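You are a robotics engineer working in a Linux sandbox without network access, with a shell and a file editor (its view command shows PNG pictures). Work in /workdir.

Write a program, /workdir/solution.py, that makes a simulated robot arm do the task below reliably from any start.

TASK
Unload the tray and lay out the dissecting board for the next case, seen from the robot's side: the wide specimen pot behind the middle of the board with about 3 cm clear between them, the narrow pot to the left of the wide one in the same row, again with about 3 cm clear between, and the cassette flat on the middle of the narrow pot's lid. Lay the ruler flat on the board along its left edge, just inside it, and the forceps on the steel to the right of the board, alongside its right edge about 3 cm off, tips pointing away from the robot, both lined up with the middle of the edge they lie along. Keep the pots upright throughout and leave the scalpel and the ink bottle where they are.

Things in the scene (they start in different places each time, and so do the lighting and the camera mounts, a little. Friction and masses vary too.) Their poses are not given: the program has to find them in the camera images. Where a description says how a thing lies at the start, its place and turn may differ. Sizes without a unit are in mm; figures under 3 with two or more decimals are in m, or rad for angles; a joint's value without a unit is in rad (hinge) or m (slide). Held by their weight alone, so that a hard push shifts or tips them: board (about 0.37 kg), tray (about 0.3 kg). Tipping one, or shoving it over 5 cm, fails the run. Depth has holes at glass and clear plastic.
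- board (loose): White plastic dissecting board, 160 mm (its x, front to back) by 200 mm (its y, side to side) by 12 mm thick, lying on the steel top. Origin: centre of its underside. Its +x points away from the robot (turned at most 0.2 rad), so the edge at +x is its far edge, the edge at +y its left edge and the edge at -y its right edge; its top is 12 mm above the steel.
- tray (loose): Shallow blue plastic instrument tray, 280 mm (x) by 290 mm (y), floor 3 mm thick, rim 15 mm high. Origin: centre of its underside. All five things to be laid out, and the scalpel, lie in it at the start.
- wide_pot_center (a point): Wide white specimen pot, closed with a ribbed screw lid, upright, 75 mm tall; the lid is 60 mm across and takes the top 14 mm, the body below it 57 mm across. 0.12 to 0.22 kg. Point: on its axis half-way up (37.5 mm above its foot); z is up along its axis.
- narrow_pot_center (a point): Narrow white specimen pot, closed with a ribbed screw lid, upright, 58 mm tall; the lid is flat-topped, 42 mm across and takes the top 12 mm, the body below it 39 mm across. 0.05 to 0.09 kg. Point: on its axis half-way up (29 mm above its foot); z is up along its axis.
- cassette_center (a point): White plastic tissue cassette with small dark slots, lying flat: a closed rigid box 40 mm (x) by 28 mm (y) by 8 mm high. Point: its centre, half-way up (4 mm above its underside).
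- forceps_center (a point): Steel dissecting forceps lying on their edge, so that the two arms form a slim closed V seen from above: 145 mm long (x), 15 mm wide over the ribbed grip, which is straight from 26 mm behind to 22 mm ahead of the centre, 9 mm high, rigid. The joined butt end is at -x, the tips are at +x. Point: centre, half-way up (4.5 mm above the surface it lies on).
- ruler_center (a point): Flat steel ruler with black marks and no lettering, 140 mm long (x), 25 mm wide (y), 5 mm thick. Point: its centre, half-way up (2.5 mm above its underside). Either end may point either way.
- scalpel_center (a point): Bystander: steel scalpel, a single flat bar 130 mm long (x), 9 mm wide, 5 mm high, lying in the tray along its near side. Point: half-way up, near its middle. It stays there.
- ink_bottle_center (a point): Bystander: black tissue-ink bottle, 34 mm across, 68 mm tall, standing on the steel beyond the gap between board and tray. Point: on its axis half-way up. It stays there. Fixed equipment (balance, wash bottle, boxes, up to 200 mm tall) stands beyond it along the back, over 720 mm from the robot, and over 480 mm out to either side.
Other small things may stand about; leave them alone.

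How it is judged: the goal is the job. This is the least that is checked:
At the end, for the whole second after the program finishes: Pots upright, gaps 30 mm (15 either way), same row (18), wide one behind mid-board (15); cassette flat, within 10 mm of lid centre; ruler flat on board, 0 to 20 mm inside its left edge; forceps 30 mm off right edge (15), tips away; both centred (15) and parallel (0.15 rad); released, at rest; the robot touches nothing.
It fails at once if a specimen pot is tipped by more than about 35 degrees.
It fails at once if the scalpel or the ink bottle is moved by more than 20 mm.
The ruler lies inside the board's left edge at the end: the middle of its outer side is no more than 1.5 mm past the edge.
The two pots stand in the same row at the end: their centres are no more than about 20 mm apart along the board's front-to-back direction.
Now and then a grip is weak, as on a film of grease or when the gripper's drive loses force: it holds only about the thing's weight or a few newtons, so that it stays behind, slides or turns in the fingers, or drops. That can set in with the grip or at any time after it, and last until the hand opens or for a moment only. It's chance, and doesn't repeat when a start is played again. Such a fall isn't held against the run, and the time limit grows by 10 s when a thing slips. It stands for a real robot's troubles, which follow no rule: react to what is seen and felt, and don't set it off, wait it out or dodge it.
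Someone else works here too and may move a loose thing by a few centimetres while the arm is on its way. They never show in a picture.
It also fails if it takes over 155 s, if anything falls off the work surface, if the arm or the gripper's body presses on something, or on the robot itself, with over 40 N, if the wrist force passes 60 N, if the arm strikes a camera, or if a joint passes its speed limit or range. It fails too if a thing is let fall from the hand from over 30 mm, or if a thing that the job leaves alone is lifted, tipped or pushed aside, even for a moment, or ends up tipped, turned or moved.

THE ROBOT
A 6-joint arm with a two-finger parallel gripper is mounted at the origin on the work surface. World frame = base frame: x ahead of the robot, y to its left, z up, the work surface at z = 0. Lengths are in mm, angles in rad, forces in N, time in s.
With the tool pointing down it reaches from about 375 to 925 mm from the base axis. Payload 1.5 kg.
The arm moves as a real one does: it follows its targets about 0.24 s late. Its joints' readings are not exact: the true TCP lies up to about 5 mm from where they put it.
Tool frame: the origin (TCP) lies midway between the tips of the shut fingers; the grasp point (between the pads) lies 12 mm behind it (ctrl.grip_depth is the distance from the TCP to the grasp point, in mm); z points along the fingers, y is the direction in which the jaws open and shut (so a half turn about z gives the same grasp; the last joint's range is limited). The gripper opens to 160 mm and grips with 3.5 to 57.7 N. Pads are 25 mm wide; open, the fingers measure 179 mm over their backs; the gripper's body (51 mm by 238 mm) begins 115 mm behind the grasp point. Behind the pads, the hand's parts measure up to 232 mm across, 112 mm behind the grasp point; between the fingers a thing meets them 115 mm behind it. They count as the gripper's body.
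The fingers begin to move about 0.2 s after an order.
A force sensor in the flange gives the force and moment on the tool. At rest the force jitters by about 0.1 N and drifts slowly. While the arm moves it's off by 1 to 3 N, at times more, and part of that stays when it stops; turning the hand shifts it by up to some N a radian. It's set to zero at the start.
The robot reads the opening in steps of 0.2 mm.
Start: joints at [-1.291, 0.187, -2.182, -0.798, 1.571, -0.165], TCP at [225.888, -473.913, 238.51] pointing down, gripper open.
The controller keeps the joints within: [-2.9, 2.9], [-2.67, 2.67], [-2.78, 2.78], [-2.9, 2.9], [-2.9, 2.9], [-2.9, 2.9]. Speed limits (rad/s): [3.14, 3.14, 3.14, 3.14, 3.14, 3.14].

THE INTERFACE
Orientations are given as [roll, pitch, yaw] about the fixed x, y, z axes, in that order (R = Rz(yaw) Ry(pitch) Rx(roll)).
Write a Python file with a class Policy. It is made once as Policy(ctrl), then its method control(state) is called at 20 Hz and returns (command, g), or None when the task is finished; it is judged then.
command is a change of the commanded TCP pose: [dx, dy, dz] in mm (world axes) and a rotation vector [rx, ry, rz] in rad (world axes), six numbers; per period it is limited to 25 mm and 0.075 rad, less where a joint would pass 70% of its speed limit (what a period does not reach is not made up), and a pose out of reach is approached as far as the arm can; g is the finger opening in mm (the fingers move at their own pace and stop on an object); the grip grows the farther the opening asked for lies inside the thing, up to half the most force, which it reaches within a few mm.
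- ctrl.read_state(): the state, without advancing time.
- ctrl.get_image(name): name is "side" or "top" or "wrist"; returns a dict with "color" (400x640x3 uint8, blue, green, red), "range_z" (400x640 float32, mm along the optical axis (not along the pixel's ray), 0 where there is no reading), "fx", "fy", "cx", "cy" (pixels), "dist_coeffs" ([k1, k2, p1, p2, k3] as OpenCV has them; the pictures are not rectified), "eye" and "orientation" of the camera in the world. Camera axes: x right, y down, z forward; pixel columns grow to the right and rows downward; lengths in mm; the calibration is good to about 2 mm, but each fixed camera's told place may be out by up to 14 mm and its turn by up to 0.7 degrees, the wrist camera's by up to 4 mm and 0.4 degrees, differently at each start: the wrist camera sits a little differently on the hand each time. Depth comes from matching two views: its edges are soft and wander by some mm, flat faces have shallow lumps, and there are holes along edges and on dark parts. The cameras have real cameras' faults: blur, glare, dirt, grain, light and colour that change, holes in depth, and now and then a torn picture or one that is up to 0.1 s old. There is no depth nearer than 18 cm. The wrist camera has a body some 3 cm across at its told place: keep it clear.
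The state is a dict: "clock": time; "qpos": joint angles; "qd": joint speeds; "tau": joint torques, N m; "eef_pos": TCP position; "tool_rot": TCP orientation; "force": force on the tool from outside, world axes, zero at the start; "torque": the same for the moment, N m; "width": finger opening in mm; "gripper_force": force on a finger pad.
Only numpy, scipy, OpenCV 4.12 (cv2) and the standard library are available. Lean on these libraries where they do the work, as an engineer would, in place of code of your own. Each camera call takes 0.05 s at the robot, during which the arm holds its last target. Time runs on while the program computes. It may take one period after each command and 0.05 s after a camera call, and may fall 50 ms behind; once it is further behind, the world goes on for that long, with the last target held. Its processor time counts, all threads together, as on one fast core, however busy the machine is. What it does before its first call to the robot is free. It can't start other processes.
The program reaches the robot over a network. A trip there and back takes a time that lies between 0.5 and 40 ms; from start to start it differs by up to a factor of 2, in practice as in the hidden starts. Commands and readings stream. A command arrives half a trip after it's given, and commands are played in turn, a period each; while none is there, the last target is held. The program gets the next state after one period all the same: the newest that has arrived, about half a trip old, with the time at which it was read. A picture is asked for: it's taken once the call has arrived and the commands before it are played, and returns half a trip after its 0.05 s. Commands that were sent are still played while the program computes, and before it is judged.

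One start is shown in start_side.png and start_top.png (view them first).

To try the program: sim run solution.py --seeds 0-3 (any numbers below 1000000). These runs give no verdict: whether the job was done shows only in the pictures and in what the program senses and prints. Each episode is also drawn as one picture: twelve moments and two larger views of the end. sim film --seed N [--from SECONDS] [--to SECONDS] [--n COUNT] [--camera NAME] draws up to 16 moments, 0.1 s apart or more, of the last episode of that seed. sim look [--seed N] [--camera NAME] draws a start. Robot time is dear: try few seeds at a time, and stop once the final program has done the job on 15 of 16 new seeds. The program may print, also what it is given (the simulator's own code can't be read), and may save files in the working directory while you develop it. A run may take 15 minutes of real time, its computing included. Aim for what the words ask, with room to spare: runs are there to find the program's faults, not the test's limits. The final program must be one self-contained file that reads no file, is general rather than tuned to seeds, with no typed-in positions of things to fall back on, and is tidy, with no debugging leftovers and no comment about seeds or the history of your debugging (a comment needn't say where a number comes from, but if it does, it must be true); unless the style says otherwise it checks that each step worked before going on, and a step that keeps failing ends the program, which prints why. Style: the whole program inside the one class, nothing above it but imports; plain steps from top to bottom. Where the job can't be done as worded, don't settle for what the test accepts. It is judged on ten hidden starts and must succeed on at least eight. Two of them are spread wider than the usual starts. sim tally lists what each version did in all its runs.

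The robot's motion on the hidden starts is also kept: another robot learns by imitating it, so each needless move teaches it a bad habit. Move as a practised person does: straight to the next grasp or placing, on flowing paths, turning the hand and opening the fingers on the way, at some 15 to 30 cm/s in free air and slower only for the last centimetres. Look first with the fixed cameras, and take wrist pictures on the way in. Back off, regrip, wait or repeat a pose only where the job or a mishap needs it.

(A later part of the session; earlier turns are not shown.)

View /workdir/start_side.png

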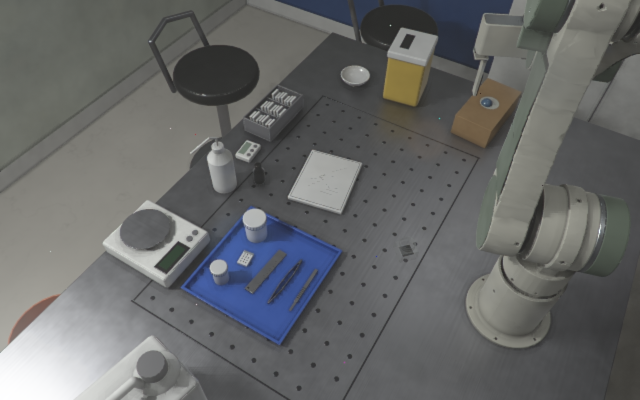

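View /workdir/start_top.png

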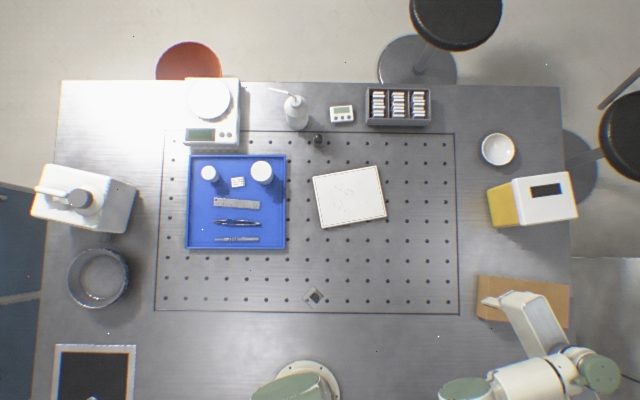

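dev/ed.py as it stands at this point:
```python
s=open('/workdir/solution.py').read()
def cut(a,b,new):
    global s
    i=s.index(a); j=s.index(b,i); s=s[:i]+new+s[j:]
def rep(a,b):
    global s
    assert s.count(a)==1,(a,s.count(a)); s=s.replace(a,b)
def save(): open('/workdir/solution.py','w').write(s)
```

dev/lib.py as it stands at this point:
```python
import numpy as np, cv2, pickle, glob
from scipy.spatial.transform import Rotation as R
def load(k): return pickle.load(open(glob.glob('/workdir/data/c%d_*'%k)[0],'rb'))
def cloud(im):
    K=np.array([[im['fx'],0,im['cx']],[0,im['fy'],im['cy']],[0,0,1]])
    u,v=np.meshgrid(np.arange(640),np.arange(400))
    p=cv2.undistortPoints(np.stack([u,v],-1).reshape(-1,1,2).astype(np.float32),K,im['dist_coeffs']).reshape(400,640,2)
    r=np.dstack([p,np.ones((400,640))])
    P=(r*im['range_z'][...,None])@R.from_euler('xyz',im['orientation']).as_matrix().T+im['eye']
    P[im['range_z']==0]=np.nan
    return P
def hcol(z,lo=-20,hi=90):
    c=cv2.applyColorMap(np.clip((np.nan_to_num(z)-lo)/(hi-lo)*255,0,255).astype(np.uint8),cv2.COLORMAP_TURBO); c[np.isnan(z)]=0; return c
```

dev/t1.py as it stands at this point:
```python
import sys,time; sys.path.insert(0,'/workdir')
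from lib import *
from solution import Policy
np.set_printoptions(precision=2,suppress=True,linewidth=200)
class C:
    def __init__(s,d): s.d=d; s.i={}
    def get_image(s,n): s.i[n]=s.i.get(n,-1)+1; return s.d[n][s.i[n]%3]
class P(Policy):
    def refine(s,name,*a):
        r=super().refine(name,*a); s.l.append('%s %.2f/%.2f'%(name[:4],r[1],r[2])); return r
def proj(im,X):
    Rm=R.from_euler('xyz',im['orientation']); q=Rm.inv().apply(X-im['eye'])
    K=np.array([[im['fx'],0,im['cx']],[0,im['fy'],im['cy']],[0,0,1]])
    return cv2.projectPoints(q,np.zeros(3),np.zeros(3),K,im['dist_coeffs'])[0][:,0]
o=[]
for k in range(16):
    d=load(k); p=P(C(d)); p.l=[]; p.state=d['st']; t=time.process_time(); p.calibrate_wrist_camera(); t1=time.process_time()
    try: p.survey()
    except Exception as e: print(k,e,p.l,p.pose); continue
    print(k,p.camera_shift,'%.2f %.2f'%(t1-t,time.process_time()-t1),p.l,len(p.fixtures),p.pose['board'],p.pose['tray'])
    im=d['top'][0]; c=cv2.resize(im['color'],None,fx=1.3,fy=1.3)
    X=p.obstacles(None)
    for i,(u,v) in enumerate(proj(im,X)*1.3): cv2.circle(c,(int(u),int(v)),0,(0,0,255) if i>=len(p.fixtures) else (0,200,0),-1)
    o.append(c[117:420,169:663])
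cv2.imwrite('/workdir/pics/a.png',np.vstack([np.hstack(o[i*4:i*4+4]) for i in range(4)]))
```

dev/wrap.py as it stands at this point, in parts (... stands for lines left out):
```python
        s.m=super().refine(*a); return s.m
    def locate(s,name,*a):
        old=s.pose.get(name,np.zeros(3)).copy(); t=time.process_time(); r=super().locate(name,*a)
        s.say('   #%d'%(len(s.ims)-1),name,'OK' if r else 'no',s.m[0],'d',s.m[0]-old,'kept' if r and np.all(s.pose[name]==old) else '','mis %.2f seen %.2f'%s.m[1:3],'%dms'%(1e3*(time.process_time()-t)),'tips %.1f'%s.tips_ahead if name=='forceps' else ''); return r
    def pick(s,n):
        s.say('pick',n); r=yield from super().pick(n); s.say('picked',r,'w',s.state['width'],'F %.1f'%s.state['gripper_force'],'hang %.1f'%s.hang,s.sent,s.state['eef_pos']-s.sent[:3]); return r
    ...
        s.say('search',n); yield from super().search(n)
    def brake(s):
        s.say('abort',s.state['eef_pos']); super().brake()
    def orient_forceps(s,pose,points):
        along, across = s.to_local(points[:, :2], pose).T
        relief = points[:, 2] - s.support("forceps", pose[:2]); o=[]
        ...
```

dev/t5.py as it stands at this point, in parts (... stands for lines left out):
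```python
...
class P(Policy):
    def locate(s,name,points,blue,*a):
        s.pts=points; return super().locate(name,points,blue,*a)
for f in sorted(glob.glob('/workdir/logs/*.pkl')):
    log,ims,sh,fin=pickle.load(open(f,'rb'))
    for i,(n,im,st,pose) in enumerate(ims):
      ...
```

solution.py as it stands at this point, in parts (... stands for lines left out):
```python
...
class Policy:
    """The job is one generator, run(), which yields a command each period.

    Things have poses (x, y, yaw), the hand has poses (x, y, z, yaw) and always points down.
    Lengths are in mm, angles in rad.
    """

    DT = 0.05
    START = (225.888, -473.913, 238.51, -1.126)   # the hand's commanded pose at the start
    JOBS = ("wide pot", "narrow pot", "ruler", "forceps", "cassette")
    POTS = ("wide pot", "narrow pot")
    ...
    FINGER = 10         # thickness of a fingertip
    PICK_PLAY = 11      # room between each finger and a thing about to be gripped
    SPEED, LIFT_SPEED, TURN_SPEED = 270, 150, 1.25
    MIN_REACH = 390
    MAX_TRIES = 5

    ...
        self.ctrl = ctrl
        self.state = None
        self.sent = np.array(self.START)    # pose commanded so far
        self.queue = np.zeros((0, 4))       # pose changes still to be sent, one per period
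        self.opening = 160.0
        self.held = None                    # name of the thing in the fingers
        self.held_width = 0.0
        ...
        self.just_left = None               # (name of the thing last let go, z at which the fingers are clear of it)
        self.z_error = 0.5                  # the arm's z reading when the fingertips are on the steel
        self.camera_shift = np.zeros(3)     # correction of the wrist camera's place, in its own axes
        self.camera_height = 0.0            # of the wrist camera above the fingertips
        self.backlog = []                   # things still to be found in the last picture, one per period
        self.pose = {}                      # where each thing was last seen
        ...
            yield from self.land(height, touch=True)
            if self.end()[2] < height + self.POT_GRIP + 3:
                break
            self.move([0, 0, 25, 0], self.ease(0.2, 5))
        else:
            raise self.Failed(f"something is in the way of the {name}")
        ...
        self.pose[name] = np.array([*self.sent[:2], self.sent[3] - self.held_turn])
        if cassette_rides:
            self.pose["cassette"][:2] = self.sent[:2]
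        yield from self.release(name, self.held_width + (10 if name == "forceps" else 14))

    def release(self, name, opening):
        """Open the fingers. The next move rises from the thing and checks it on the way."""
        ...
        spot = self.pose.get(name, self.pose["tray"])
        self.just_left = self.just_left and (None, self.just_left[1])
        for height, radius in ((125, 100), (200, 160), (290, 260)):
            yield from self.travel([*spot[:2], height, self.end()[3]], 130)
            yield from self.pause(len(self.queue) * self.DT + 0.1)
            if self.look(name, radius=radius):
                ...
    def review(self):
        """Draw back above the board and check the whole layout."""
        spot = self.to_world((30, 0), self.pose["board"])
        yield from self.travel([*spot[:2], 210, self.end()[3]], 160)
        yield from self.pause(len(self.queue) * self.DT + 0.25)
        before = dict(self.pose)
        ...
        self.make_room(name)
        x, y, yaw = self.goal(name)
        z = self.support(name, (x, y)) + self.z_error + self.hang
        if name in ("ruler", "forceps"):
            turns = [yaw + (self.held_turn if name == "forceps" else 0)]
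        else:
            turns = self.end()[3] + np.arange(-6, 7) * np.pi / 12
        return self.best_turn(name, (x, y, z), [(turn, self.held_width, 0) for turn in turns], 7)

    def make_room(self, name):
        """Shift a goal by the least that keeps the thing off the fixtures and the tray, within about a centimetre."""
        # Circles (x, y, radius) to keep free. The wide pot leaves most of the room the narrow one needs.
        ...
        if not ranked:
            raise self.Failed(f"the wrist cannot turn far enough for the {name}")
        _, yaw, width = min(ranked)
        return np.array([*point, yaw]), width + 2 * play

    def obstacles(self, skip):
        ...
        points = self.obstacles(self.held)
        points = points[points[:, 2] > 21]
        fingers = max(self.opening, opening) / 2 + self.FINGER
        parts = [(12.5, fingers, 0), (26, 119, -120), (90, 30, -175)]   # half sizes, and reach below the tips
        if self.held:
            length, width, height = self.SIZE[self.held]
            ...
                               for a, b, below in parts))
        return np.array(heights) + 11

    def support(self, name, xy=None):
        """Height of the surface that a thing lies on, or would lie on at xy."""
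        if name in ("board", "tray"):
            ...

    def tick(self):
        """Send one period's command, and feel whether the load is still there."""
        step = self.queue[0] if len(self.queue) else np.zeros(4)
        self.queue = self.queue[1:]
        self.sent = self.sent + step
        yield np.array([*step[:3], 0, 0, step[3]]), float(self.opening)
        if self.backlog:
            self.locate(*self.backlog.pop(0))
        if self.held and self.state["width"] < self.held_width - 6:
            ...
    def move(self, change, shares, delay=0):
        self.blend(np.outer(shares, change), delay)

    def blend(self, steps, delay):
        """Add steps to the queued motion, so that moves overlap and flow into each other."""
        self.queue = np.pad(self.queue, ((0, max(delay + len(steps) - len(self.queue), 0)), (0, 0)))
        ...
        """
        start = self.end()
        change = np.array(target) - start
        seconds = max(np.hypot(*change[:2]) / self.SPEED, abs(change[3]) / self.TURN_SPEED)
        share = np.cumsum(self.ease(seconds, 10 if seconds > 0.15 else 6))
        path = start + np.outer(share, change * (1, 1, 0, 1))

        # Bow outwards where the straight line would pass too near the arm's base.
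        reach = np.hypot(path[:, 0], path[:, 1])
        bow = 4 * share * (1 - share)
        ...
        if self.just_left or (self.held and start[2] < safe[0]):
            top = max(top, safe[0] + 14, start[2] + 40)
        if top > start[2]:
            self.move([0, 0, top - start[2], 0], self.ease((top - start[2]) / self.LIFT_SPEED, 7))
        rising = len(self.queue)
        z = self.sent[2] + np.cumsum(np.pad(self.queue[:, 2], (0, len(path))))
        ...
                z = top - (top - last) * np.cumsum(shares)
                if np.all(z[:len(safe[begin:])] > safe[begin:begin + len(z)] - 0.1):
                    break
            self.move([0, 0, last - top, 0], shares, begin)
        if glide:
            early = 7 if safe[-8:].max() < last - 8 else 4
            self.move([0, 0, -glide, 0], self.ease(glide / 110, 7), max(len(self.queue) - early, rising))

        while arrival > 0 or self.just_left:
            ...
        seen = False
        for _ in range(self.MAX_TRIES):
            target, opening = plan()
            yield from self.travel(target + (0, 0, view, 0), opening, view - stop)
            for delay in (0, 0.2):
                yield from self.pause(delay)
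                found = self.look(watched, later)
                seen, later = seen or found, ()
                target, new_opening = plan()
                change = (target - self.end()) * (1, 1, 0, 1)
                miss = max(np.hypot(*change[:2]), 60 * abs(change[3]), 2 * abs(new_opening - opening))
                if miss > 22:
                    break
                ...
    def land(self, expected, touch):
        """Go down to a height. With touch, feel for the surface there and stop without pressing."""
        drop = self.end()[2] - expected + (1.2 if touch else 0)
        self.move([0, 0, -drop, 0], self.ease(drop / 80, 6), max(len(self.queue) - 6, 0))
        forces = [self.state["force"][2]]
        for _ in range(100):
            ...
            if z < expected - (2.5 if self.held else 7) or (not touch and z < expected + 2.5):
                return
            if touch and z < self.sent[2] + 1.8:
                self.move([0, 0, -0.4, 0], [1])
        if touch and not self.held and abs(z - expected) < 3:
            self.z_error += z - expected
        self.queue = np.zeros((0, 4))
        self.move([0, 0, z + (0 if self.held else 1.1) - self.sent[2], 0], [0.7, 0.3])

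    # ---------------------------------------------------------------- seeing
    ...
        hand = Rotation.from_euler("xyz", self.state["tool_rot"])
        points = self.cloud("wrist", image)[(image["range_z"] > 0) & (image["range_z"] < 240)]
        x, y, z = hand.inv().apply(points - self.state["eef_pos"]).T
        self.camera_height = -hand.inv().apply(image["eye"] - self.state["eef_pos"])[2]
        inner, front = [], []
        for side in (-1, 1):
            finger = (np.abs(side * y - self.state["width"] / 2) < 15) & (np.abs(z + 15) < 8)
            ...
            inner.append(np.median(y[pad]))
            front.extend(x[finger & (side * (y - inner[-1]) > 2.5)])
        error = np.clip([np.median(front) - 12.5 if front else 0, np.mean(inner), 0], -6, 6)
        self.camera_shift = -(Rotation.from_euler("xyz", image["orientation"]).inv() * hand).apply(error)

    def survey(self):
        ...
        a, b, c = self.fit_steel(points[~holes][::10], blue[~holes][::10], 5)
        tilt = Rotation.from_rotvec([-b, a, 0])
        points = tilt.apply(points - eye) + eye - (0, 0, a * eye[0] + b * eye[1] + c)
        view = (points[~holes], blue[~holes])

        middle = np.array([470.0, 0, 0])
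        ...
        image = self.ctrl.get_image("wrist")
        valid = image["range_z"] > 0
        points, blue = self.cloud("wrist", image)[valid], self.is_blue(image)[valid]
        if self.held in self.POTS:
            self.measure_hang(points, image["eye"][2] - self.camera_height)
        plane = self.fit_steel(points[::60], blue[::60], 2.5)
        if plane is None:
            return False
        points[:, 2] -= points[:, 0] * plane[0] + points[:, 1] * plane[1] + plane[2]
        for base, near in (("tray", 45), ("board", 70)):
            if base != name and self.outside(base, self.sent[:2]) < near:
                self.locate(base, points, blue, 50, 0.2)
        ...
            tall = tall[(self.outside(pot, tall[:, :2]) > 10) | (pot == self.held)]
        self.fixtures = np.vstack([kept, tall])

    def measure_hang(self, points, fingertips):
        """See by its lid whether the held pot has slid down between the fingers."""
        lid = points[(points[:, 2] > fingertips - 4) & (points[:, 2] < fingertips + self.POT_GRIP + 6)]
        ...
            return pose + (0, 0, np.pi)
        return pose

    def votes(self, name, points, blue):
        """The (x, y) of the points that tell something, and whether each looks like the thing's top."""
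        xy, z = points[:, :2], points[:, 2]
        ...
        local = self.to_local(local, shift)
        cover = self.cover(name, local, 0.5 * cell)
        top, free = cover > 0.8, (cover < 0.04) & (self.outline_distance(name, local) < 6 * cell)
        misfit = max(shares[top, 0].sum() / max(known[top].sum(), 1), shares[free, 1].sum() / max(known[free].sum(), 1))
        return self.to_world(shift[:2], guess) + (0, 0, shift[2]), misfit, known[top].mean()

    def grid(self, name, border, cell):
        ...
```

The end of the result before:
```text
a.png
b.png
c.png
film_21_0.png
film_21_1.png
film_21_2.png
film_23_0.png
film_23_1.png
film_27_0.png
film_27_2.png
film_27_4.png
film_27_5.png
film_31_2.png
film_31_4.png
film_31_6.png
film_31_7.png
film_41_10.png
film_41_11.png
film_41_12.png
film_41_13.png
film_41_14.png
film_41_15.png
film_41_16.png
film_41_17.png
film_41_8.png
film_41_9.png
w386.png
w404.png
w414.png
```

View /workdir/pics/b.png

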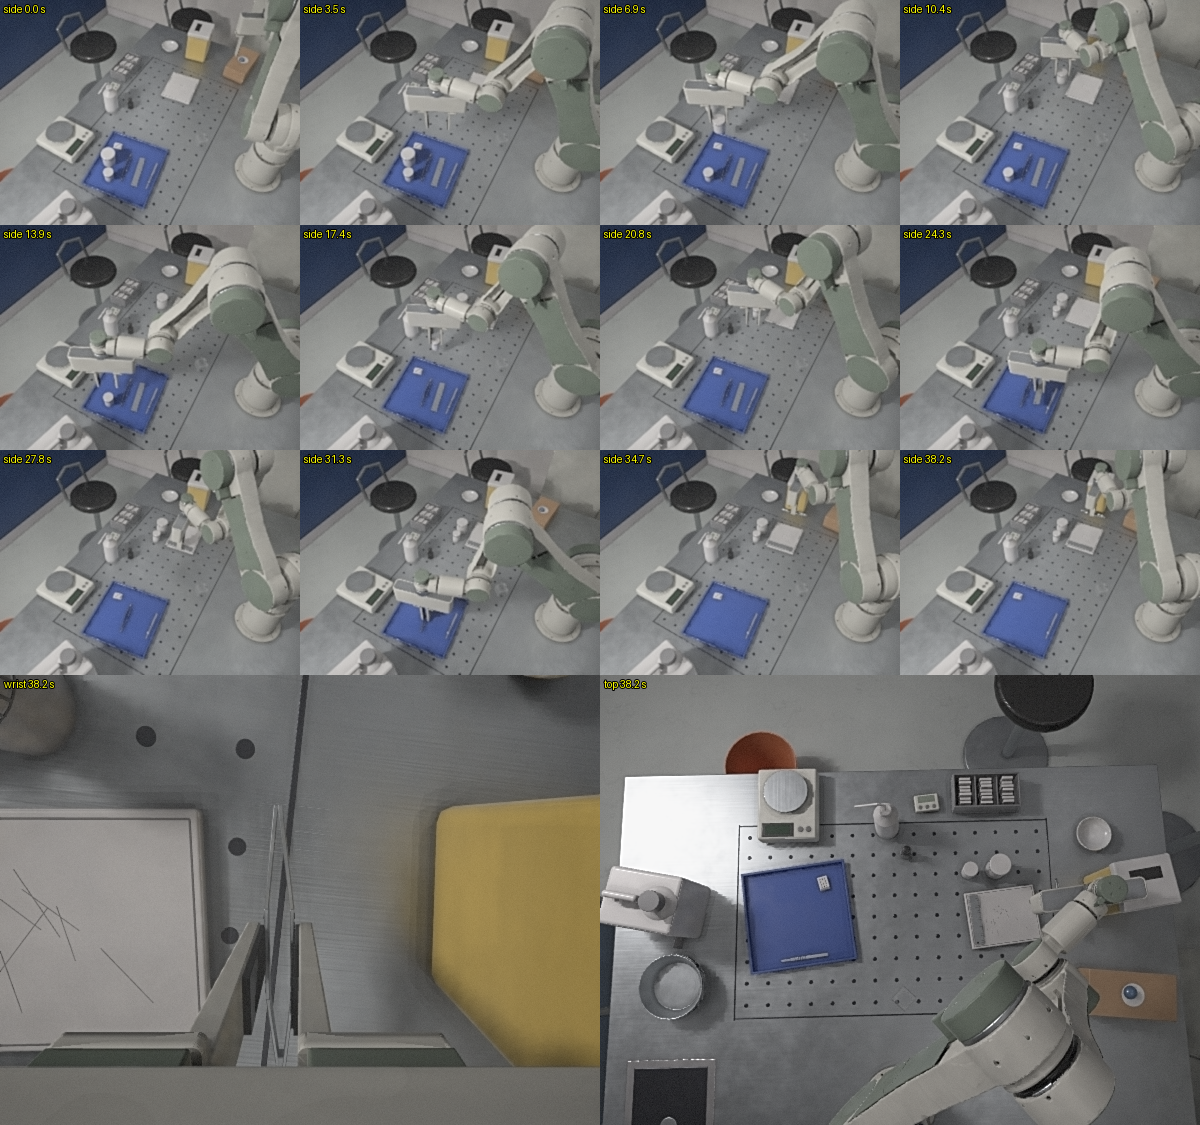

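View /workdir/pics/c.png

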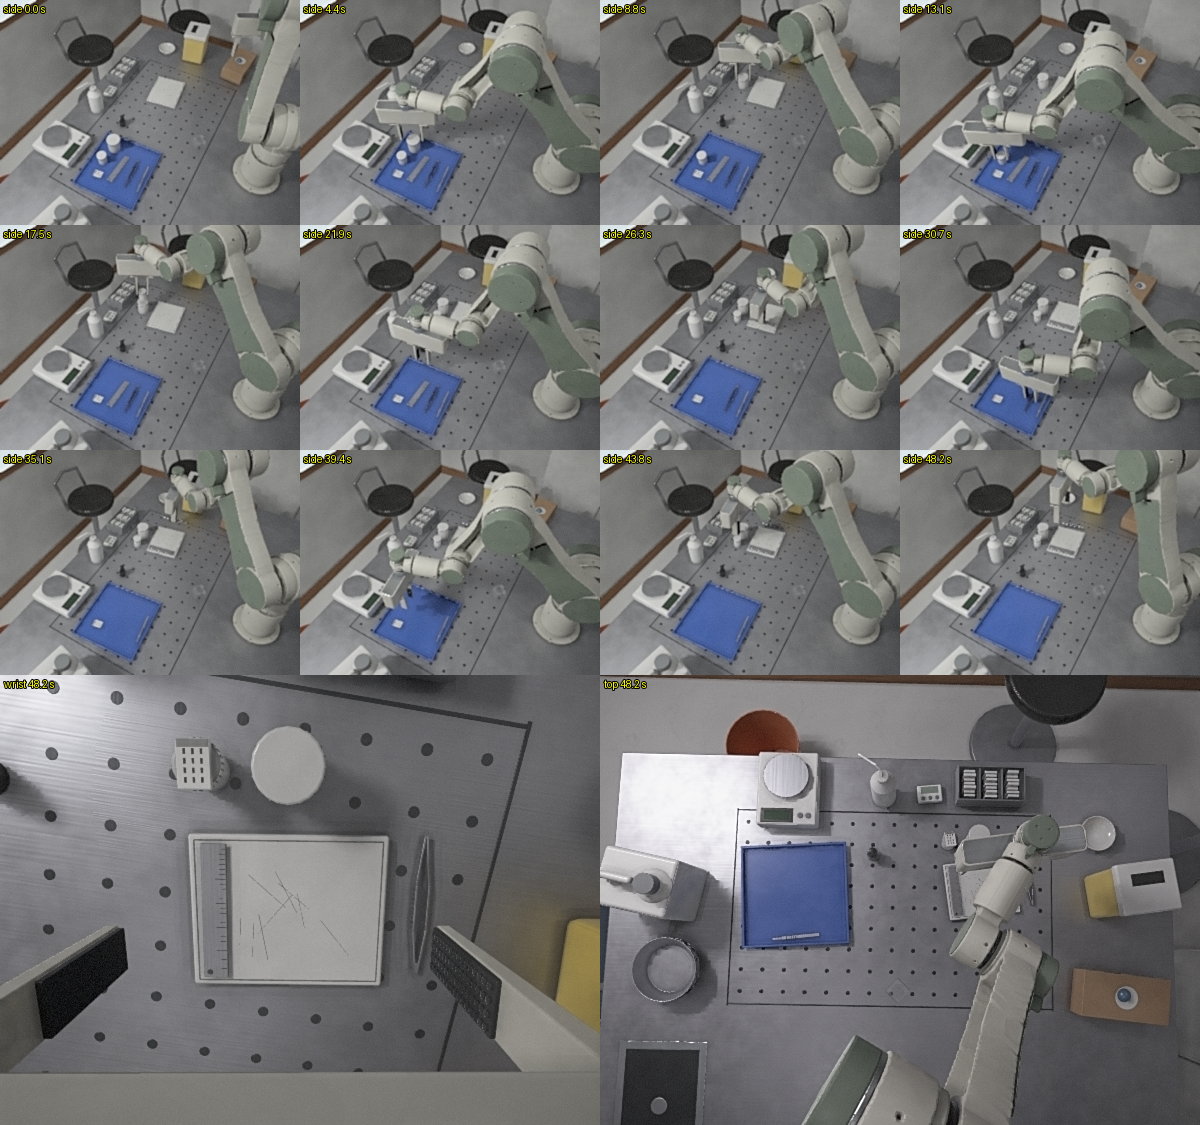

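```bash
cd /workdir/dev; python3 - <<'E'
from ed import *
rep("the hand has poses (x, y, z, yaw) and always points down.\n","the hand has poses (x, y, z, yaw, lean).\n    It points straight down unless it must lean to its left or right to clear tall equipment.\n")
rep("238.51, -1.126) ","238.51, -1.126, 0) ")
rep("self.queue = np.zeros((0, 4))       #","self.queue = np.zeros((0, 5))       #")
rep("self.camera_height = 0.0            # of the wrist camera above the fingertips","self.fingertips = np.zeros(3)       # where they are from the wrist camera, in its axes")
rep("self.travel([*spot[:2], height, self.end()[3]], 130)","self.travel([*spot[:2], height, self.end()[3], 0], 130)")
rep("self.travel([*spot[:2], 210, self.end()[3]], 160)","self.travel([*spot[:2], 210, self.end()[3], 0], 160)")
rep("self.move([0, 0, 25, 0], self.ease(0.2, 5))","self.rise(25, self.ease(0.2, 5))")
rep('''        yield from self.release(name, self.held_width + (10 if name == "forceps" else 14))
''','''        leaning = abs(self.sent[4]) > 0.01
        self.rise(4 * abs(self.sent[4]), [1])       # the lower finger dips as it opens
        yield from self.release(name, self.held_width + (7 if leaning else 10 if name == "forceps" else 14))
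''')
cut('''        if name in ("ruler", "forceps"):
            turns''',"    def make_room",'''        if name in (*self.POTS, "cassette"):
            turns = self.end()[3] + np.arange(-6, 7) * np.pi / 12
            return self.best_turn(name, (x, y, z), [(turn, self.held_width, 0) for turn in turns], 7)

        # The yaw is given, so the hand leans if its body would meet something tall.
        pose, opening = self.best_turn(name, (x, y, z), [(yaw + self.held_turn * (name == "forceps"), self.held_width, 0)], 7)
        tall = self.fixtures[self.fixtures[:, 2] > 90]
        for lean in sorted(np.linspace(-0.6, 0.6, 21), key=abs):
            dip = (self.held_width / 2 + self.FINGER) * np.sin(abs(lean))
            leaning = pose + (0, 0, max(dip - self.hang, 0), 0, lean)
            if self.body_height(tall, leaning, 24) < leaning[2]:
                return leaning, opening
        raise self.Failed(f"there is no room for the hand to lay down the {name}")

''')
rep("return np.array([*point, yaw]), width","return np.array([*point, yaw, 0]), width")
cut("        parts = [(12.5, fingers, 0)","    def support",'''        parts = [(12.5, fingers, 0), (90, 30, -175)]    # fingers and camera: half sizes, reach below the tips
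        if self.held:
            length, width, height = self.SIZE[self.held]
            parts.append((length / 2, width / 2, max(self.hang, height - 7)))   # it may slide down
        heights = []
        for pose in path:
            along, across = np.abs(self.to_local(points[:, :2], pose[[0, 1, 3]])).T
            needs = [points[(along < a + 20) & (across < b + 20), 2].max(initial=17) + below for a, b, below in parts]
            heights.append(max(*needs, self.body_height(points, pose, 20)))
        return np.array(heights) + 11

    def body_height(self, points, pose, margin):
        """The lowest z at which the gripper's body, grown sideways by a margin, is above the points."""
        along, across = self.to_local(points[:, :2], pose[[0, 1, 3]]).T
        across = across - 124 * np.sin(pose[4])
        under = (np.abs(along) < 26 + margin) & (np.abs(across) < 119 * np.cos(pose[4]) + margin)
        return (points[:, 2] + across * np.tan(pose[4]) - 120 * np.cos(pose[4]))[under].max(initial=-np.inf)

''')
cut("        step = self.queue[0] if","        if self.backlog",'''        step = self.queue[0] if len(self.queue) else np.zeros(5)
        self.queue = self.queue[1:]
        before, after = (Rotation.from_euler("xz", (-pose[4], pose[3])) for pose in (self.sent, self.sent + step))
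        self.sent = self.sent + step
        yield np.concatenate([step[:3], (after * before.inv()).as_rotvec()]), float(self.opening)
''')
rep('''    def blend(self''','''    def rise(self, height, shares, delay=0):
        self.move([0, 0, height, 0, 0], shares, delay)

    def blend(self''')
rep("change * (1, 1, 0, 1))\n\n","change * self.SIDEWAYS)\n\n")
rep("(target - self.end()) * (1, 1, 0, 1)","(target - self.end()) * self.SIDEWAYS")
rep("    MIN_REACH =","    SIDEWAYS = (1, 1, 0, 1, 1)\n    MIN_REACH =")
rep("abs(change[3]) / self.TURN_SPEED","np.hypot(*change[3:]) / self.TURN_SPEED")
rep("60 * abs(change[3])","60 * np.hypot(*change[3:])")
rep("target + (0, 0, view, 0)","target + (0, 0, view, 0, 0)")
rep("self.move([0, 0, top - start[2], 0], ","self.rise(top - start[2], ")
rep("self.move([0, 0, last - top, 0], ","self.rise(last - top, ")
rep("self.move([0, 0, -glide, 0], ","self.rise(-glide, ")
rep("self.move([0, 0, -drop, 0], ","self.rise(-drop, ")
rep("self.move([0, 0, -0.4, 0], ","self.rise(-0.4, ")
rep("self.move([0, 0, z + (0 if self.held else 1.1) - self.sent[2], 0], ","self.rise(z + (0 if self.held else 1.1) - self.sent[2], ")
rep("        self.queue = np.zeros((0, 4))\n","        self.queue = self.queue[:0]\n")
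rep('''        self.camera_height = -hand.inv().apply(image["eye"] - self.state["eef_pos"])[2]
''','''        to_camera = Rotation.from_euler("xyz", image["orientation"]).inv()
        self.fingertips = to_camera.apply(self.state["eef_pos"] - image["eye"])
''')
rep('''-(Rotation.from_euler("xyz", image["orientation"]).inv() * hand)''','''-(to_camera * hand)''')
rep("view = (points[~holes], blue[~holes])","view = (points[~holes], blue[~holes], eye)")
rep('''        if self.held in self.POTS:
            self.measure_hang(points, image["eye"][2] - self.camera_height)
''','''        tips = image["eye"] + Rotation.from_euler("xyz", image["orientation"]).apply(self.fingertips)
        if self.held in self.POTS:
            self.measure_hang(points, tips)
''')
cut('''        for base, near in''',"    def measure_hang",'''        view = (points, blue, np.array(image["eye"]))
        for base, near in (("tray", 45), ("board", 70)):
            if base != name and self.outside(base, tips[:2]) < near:
                self.locate(base, view, 50, 0.2)
        self.backlog = [(other, view, 45, 0.25) for other in later]
        seen = (self.locate(name, view, radius, 0.25)
                or (name not in ("board", *self.POTS) and self.locate(name, view, radius, np.pi / 2)))
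        if self.held in ("forceps", *self.POTS):
            self.update_fixtures(points[::3], tips)
        return seen

    def update_fixtures(self, points, tips):
        """Replace what the top camera showed of low things around the hand by what the wrist camera shows."""
        along, across = np.abs(self.to_local(points[:, :2], (*tips[:2], self.state["tool_rot"][2]))).T
        length, width, _ = self.SIZE[self.held]
        load = (along < length / 2 + 20) & (across < width / 2 + 30) & (points[:, 2] > 20)
        points = points[~load & (np.hypot(along, across) < 170)]
        key = (1000, 1)
        cells, first, count = np.unique(np.round(points[:, :2] / 4) @ key, return_index=True, return_counts=True)
        stale = np.isin(np.round(self.fixtures[:, :2] / 4) @ key, cells[count > 2]) & (self.fixtures[:, 2] < 100)
        fresh = points[first[count > 2]]
        fresh = fresh[fresh[:, 2] > 24]
        for pot in self.POTS:
            fresh = fresh[(self.outside(pot, fresh[:, :2]) > 10) | (pot == self.held)]
        self.fixtures = np.vstack([self.fixtures[~stale], fresh])

''')
rep("load = (along < length / 2 + 20) & (across < width / 2 + 30) & (points[:, 2] > 20)","load = (along < length / 2 + 20) & (across < width / 2 + 30) & (points[:, 2] > tips[2] - self.hang - 20)")
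cut("    def measure_hang","    def orient_forceps",'''    def measure_hang(self, points, tips):
        """See by its lid whether the held pot has slid down between the fingers."""
        lid = points[(points[:, 2] > tips[2] - 4) & (points[:, 2] < tips[2] + self.POT_GRIP + 6)] - tips
        lid = lid[np.hypot(*lid[:, :2].T) < 18]
        if len(lid) > 200:
            hang = self.SIZE[self.held][2] - np.median(lid[:, 2])
            if hang > self.hang + 4.5:
                self.hang = hang

    def locate(self, name, view, radius, turn):
        """Update a thing's pose from a wrist picture. True if it shows well enough."""
        points, blue, eye = view
        guess = self.pose.get(name)
        if guess is None:
            guess, radius, turn = self.pose["tray"] + (0, 0, np.pi / 2), 90, max(turn, 0.45)
        large = name in ("board", "tray")
        if large:
            points, blue = points[::5], blue[::5]
        span = np.hypot(*self.SIZE[name][:2]) / 2 + radius + 10
        near = (np.abs(points[:, 0] - guess[0]) < span) & (np.abs(points[:, 1] - guess[1]) < span)
        points = points[near]
        xy, yes = self.votes(name, points, blue[near], eye)

        def settle(rough):
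            fit = self.refine(name, xy, yes, rough, 2.5 if large else 1)
            if np.hypot(*(fit[0] - rough)[:2]) > (8 if large else 4):
                fit = self.refine(name, xy, yes, fit[0], 2.5 if large else 1)
            return fit

        # Try it where it was, and search about only if that does not fit.
        pose, misfit, seen = settle(guess)
        stayed = large or (np.hypot(*(pose - guess)[:2]) < 5 and seen > (0.05 if name in self.POTS else 0.3))
        if not stayed or misfit > (0.06 if large else 0.13):
            blind = 0.55 if name == "forceps" else 0.35
            fit = settle(self.scan(name, xy, yes, guess, radius, turn, 6 if large else 2.5, blind))
            if fit[2] > 0.3 and (fit[1] < misfit - 0.04 or not stayed):
                (pose, misfit, seen), stayed = fit, False
        if misfit > (0.35 if name == "forceps" else 0.24):
            return False
        if seen < (0.45 if name in self.POTS else 0.3):
            return stayed and name in self.POTS     # a sliver of lid can only confirm
        self.pose[name] = self.orient_forceps(pose, points) if name == "forceps" else pose
        return True

''')
cut("    def votes(","    def tally",'''    def votes(self, name, points, blue, eye):
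        """Places (x, y) that a picture tells about, and whether each looks like the thing's top."""
        xy, z = points[:, :2], points[:, 2]
        height = self.SIZE[name][2]
        if name == "tray":
            yes = z > self.TRAY_FLOOR / 2
            tells = blue | ~yes
        elif name == "board":
            tells, yes = z < 24, (z > height / 2) & ~blue
        elif name in self.POTS:
            yes = (z > height - 5) & (z < height + 14)
            tells = yes | (z < 22)
        else:
            on_lid = name == "cassette" and self.support(name) > self.SIZE["board"][2]
            z = z - self.ground(name, xy, overhang=10 * on_lid)
            edges = (np.abs(self.outside("tray", xy) + 3) < 8) | (np.abs(self.outside("board", xy)) < 4)
            tells, yes = (z < 22) & ~edges, z > (height - 2.5 if name == "cassette" else 2.7)

        # A line of sight that reached lower ground also passed freely through the level of the top.
        low = (z < height - 5) if name in self.POTS else tells & ~yes & (z < 2) & (name != "forceps")
        free = xy[low] + (eye[:2] - xy[low]) * ((height - z[low]) / (eye[2] - points[low, 2]))[:, None]
        return np.vstack([xy[tells], free]), np.concatenate([yes[tells], np.zeros(len(free), bool)])

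''')
rep('''        misfit = max(shares[top, 0].sum() / max(known[top].sum(), 1), shares[free, 1].sum() / max(known[free].sum(), 1))
''','''        misfit = max(shares[top, 0].sum() / (shares[top].sum() + 1), shares[free, 1].sum() / (shares[free].sum() + 60))
''')
save()
w=open('wrap.py').read()
w=w.replace("s.m[0],'d',s.m[0]-old,","s.pose.get(name),'d',s.pose.get(name,old)-old,")
open('wrap.py','w').write(w)
E
cat > t7.py <<'E'
import sys,time; sys.path.insert(0,'/workdir')
from lib import *
from solution import Policy
import re
np.set_printoptions(precision=2,suppress=True,linewidth=200)
class C:
    def get_image(s,n): return s.q.pop(0)
class P(Policy):
    def refine(s,*a): s.m=super().refine(*a); return s.m
T=[]; M={}
for f in sorted(glob.glob('/workdir/logs/*.pkl')):
    log,ims,sh,fin=pickle.load(open(f,'rb'))
    c=C(); p=P(c); p.state=ims[0][2]; c.q=[x[1] for x in ims[:4]]; p.calibrate_wrist_camera(); p.survey(); B=[]
    L={}
    for l in open(f[:-3]+'txt'):
        m=re.search(r'#(\d+) (.*?) (OK|no)',l)
        if m: L.setdefault(int(m[1]),{})[m[2]]=m[3]=='OK'
    for i,d in L.items():
        n,im,st,pose=ims[i]; p.pose={k:v.copy() for k,v in pose.items()}; p.state=st; p.sent[:3]=st['eef_pos']; c.q=[im]
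        names=[k for k in d if k not in('tray','board')] or ['board']
        t=time.process_time(); ok=p.look(names[0]); T.append(time.process_time()-t)
        nxt=ims[i+1][3] if i+1<len(ims) else fin
        M.setdefault(names[0],[]).append(p.m[1] if ok else np.nan)
        if ok!=d[names[0]] or not ok or np.hypot(*(p.pose[names[0]]-nxt[names[0]])[:2])>3: print(f[-14:],i,names[0],d[names[0]],ok,p.m,nxt.get(names[0]))
        if np.any(p.pose['board']!=pose['board']): B.append(p.pose['board'])
    B=np.array(B); print(f[-14:],'board spread',(B-B[-1])[:,0].round(0),(B-B[-1])[:,1].round(0))
print(np.percentile(T,[50,90,100])); print({k:np.nanpercentile(v,[50,90,100]) for k,v in M.items()})
E
python3 t7.py; python3 t1.py 2>&1| cut -c1-130
```

```text
3938_12201.pkl board spread [ 0.  0.  1. -0. -0. -0. -1.  1.  1.  0.] [2. 3. 2. 3. 4. 2. 3. 1. 1. 0.]
3948_12124.pkl 14 board True True (array([ 554.29, -196.37,   -0.07]), np.float32(0.0027905584), np.float64(0.952361646057166)) [ 553.21 -199.53   -0.07]
3948_12124.pkl board spread [-0. -0.  0. -1. -0. -0.  0.  1.  1.  0.] [ 1.  1.  2.  1.  2.  0.  1. -0. -0.  0.]
4030_12176.pkl 11 wide pot False True (array([671.9 , 283.62,   0.44]), np.float32(0.01008825), np.float64(0.9848596750369276)) [670.93 283.06   0.44]
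4030_12176.pkl board spread [2. 3. 2. 1. 1. 1. 0. 0. 3. 2. 0.] [ 2.  2.  2.  2.  3.  3.  1.  1. -1. -1.  0.]
4055_11993.pkl 14 board True True (array([ 520.73, -164.84,   -0.14]), np.float32(0.0010692909), np.float64(0.890782180250462)) [ 519.46 -168.37   -0.14]
4055_11993.pkl board spread [ 0.  1.  1. -0.  0. -0. -0.  1.  1.  0.] [ 2.  1.  1.  2.  2.  1.  1. -1. -1.  0.]
4066_12149.pkl 14 board True True (array([ 500.92, -308.71,    0.1 ]), np.float32(0.0025491605), np.float64(0.8885259289505921)) [ 500.34 -312.24    0.09]
4066_12149.pkl 17 board True True (array([ 502.1 , -311.18,    0.1 ]), np.float32(0.0070111495), np.float64(0.7900631236000815)) [ 501.5 -307.1    0.1]
4066_12149.pkl board spread [-1. -1. -1. -1. -1. -1. -2. -0. -0.  0.] [ 1.  1.  1.  1.  0.  1.  1. -2. -1.  0.]
4212_12079.pkl 10 wide pot False True (array([ 707.7 , -236.35,    0.44]), np.float32(0.009900009), np.float64(1.0)) [ 707.25 -234.9     0.44]
4212_12079.pkl 11 wide pot False True (array([ 707.74, -236.1 ,    0.44]), np.float32(0.0060148397), np.float64(1.0)) [ 707.25 -234.9     0.44]
4212_12079.pkl 13 wide pot False True (array([ 708.03, -236.03,    0.44]), np.float32(0.0097324755), np.float64(0.997405485544848)) [ 707.74 -236.22    0.44]
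4212_12079.pkl 14 wide pot False True (array([ 708.19, -236.29,    0.44]), np.float32(0.0068955394), np.float64(0.9966679007774898)) [ 707.74 -236.22    0.44]
4212_12079.pkl 17 board True True (array([ 570.24, -254.53,    0.13]), np.float32(0.0022769342), np.float64(0.8943240454076368)) [ 569.94 -257.99    0.13]
4212_12079.pkl 18 board True True (array([ 570.39, -254.44,    0.13]), np.float32(0.00082857854), np.float64(0.8215022699133305)) [ 570.73 -258.16    0.12]
4212_12079.pkl 21 board True True (array([ 571.68, -253.85,    0.13]), np.float32(0.0060567465), np.float64(0.8262556145365455)) [ 570.94 -249.77    0.14]
4212_12079.pkl board spread [-0. -0. -0. -1. -1. -0. -0. -0. -0.  0.  0.  0.  1.  2.  2.  0.] [ 1.  0.  0.  0.  0.  0.  1.  0.  0. -1. -1. -1. -0. -1. -1.  0.]
4215_12100.pkl board spread [-0. -0. -0. -2. -1. -1. -1.  2.  1.  0.] [ 2.  2.  3.  3.  3.  1.  2. -0.  0.  0.]
4246_11981.pkl 19 narrow pot False False (array([687.55, 293.72,   1.49]), np.float32(0.002571492), np.float64(0.0)) [689.52 287.87   1.49]
4246_11981.pkl 20 narrow pot False True (array([691.83, 287.73,   1.49]), np.float32(0.124328315), np.float64(0.14903474903474903)) [689.52 287.87   1.49]
4246_11981.pkl 24 wide pot True True (array([687.33, 205.63,   0.71]), np.float32(0.022447674), np.float64(0.9579180509413068)) [683.2  207.07   0.71]
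4246_11981.pkl board spread [ 2.  1.  1. -0.  3.  2. -1. -1. -1. -1. -0.  0.] [ 8.  8.  8.  2.  0. -0.  2.  2.  2.  2.  2.  0.]
4262_12192.pkl 13 board True True (array([ 525.69, -131.11,   -0.11]), np.float32(0.0031541926), np.float64(0.8869975389663659)) [ 524.54 -134.27   -0.11]
4262_12192.pkl board spread [1. 1. 2. 1. 1. 1. 1. 2. 2. 1. 1. 0.] [2. 3. 2. 2. 3. 3. 3. 0. 1. 2. 2. 0.]
4287_12171.pkl board spread [1. 2. 1. 0. 1. 0. 0. 2. 2. 0.] [ 0. -0. -0.  0.  1.  0.  0. -1. -1.  0.]
[0.02 0.03 0.06]
{'wide pot': array([0.02, 0.04, 0.09]), 'board': array([0.  , 0.01, 0.01]), 'narrow pot': array([0.04, 0.07, 0.15]), 'ruler': array([0.01, 0.02, 0.04]), 'forceps': array([0.06, 0.09, 0.11]), 'cassette': array([0.02, 0.04, 0.04])}
0 [ 3.69 -1.19 -0.26] 0.03 0.40 ['tray 0.14/0.99', 'boar 0.01/1.00', 'wide 0.14/0.99', 'narr 0.22/1.00'] 1265 [ 402.21 -298.14    
1 [ 0.02 -1.83 -0.4 ] 0.03 0.40 ['tray 0.16/0.99', 'boar 0.01/1.00', 'wide 0.09/1.00', 'narr 0.07/1.00'] 1193 [451.14 128.84  -0.2
2 [0.84 0.99 0.22] 0.03 0.40 ['tray 0.21/0.99', 'boar 0.01/1.00', 'wide 0.09/1.00', 'narr 0.20/1.00'] 1226 [ 366.47 -289.16    0.0
3 [ 0.36 -1.75 -0.39] 0.02 0.39 ['tray 0.16/0.99', 'boar 0.01/1.00', 'wide 0.08/1.00', 'narr 0.26/1.00'] 1180 [516.62 282.87  -0.1
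4 [0.77 1.47 0.32] 0.03 0.39 ['tray 0.16/0.99', 'boar 0.01/1.00', 'wide 0.16/0.98', 'narr 0.12/1.00'] 1224 [573.86 187.23  -0.17] 
5 [0.05 3.09 0.68] 0.02 0.39 ['tray 0.13/0.99', 'boar 0.01/1.00', 'wide 0.14/1.00', 'narr 0.32/1.00'] 1275 [ 388.12 -236.6    -0.1
6 [-0.22  0.04  0.01] 0.03 0.39 ['tray 0.16/1.00', 'boar 0.01/1.00', 'wide 0.16/1.00', 'narr 0.21/1.00'] 1252 [473.39 140.05  -0.0
7 [1.66 0.69 0.15] 0.02 0.39 ['tray 0.15/0.99', 'boar 0.01/1.00', 'wide 0.04/1.00', 'narr 0.17/1.00'] 1244 [ 403.07 -174.02   -0.1
8 [-0.74  0.86  0.19] 0.03 0.38 ['tray 0.20/0.99', 'boar 0.01/1.00', 'wide 0.09/1.00', 'narr 0.22/1.00'] 1209 [ 530.6 -289.2    0.
9 [ 2.02 -0.31 -0.07] 0.02 0.38 ['tray 0.18/0.99', 'boar 0.00/1.00', 'wide 0.16/1.00', 'narr 0.26/1.00'] 1316 [450.13 238.83   0.1
10 [ 3.5  -1.51 -0.33] 0.02 0.40 ['tray 0.13/0.99', 'boar 0.01/1.00', 'wide 0.09/1.00', 'narr 0.37/1.00'] 1244 [524.63 236.72  -0.
11 [-0.36 -2.39 -0.53] 0.02 0.40 ['tray 0.20/0.98', 'boar 0.01/1.00', 'wide 0.19/1.00', 'narr 0.24/1.00'] 1327 [380.37 266.2   -0.
12 [1.38 1.95 0.43] 0.02 0.39 ['tray 0.16/0.99', 'boar 0.01/1.00', 'wide 0.21/1.00', 'narr 0.22/1.00'] 1238 [ 512.86 -159.06   -0.
13 [-1.06  0.42  0.09] 0.02 0.40 ['tray 0.24/0.99', 'boar 0.00/1.00', 'wide 0.18/1.00', 'narr 0.44/1.00'] 1162 [544.72 -97.96  -0.
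14 [-0.06 -1.03 -0.23] 0.02 0.40 ['tray 0.18/0.99', 'boar 0.02/1.00', 'wide 0.12/1.00', 'narr 0.26/1.00'] 1260 [ 571.13 -236.86   
15 [4.59 0.98 0.22] 0.02 0.41 ['tray 0.15/0.99', 'boar 0.01/1.00', 'wide 0.09/1.00', 'narr 0.24/0.99'] 1239 [540.39 312.39  -0.17]
```

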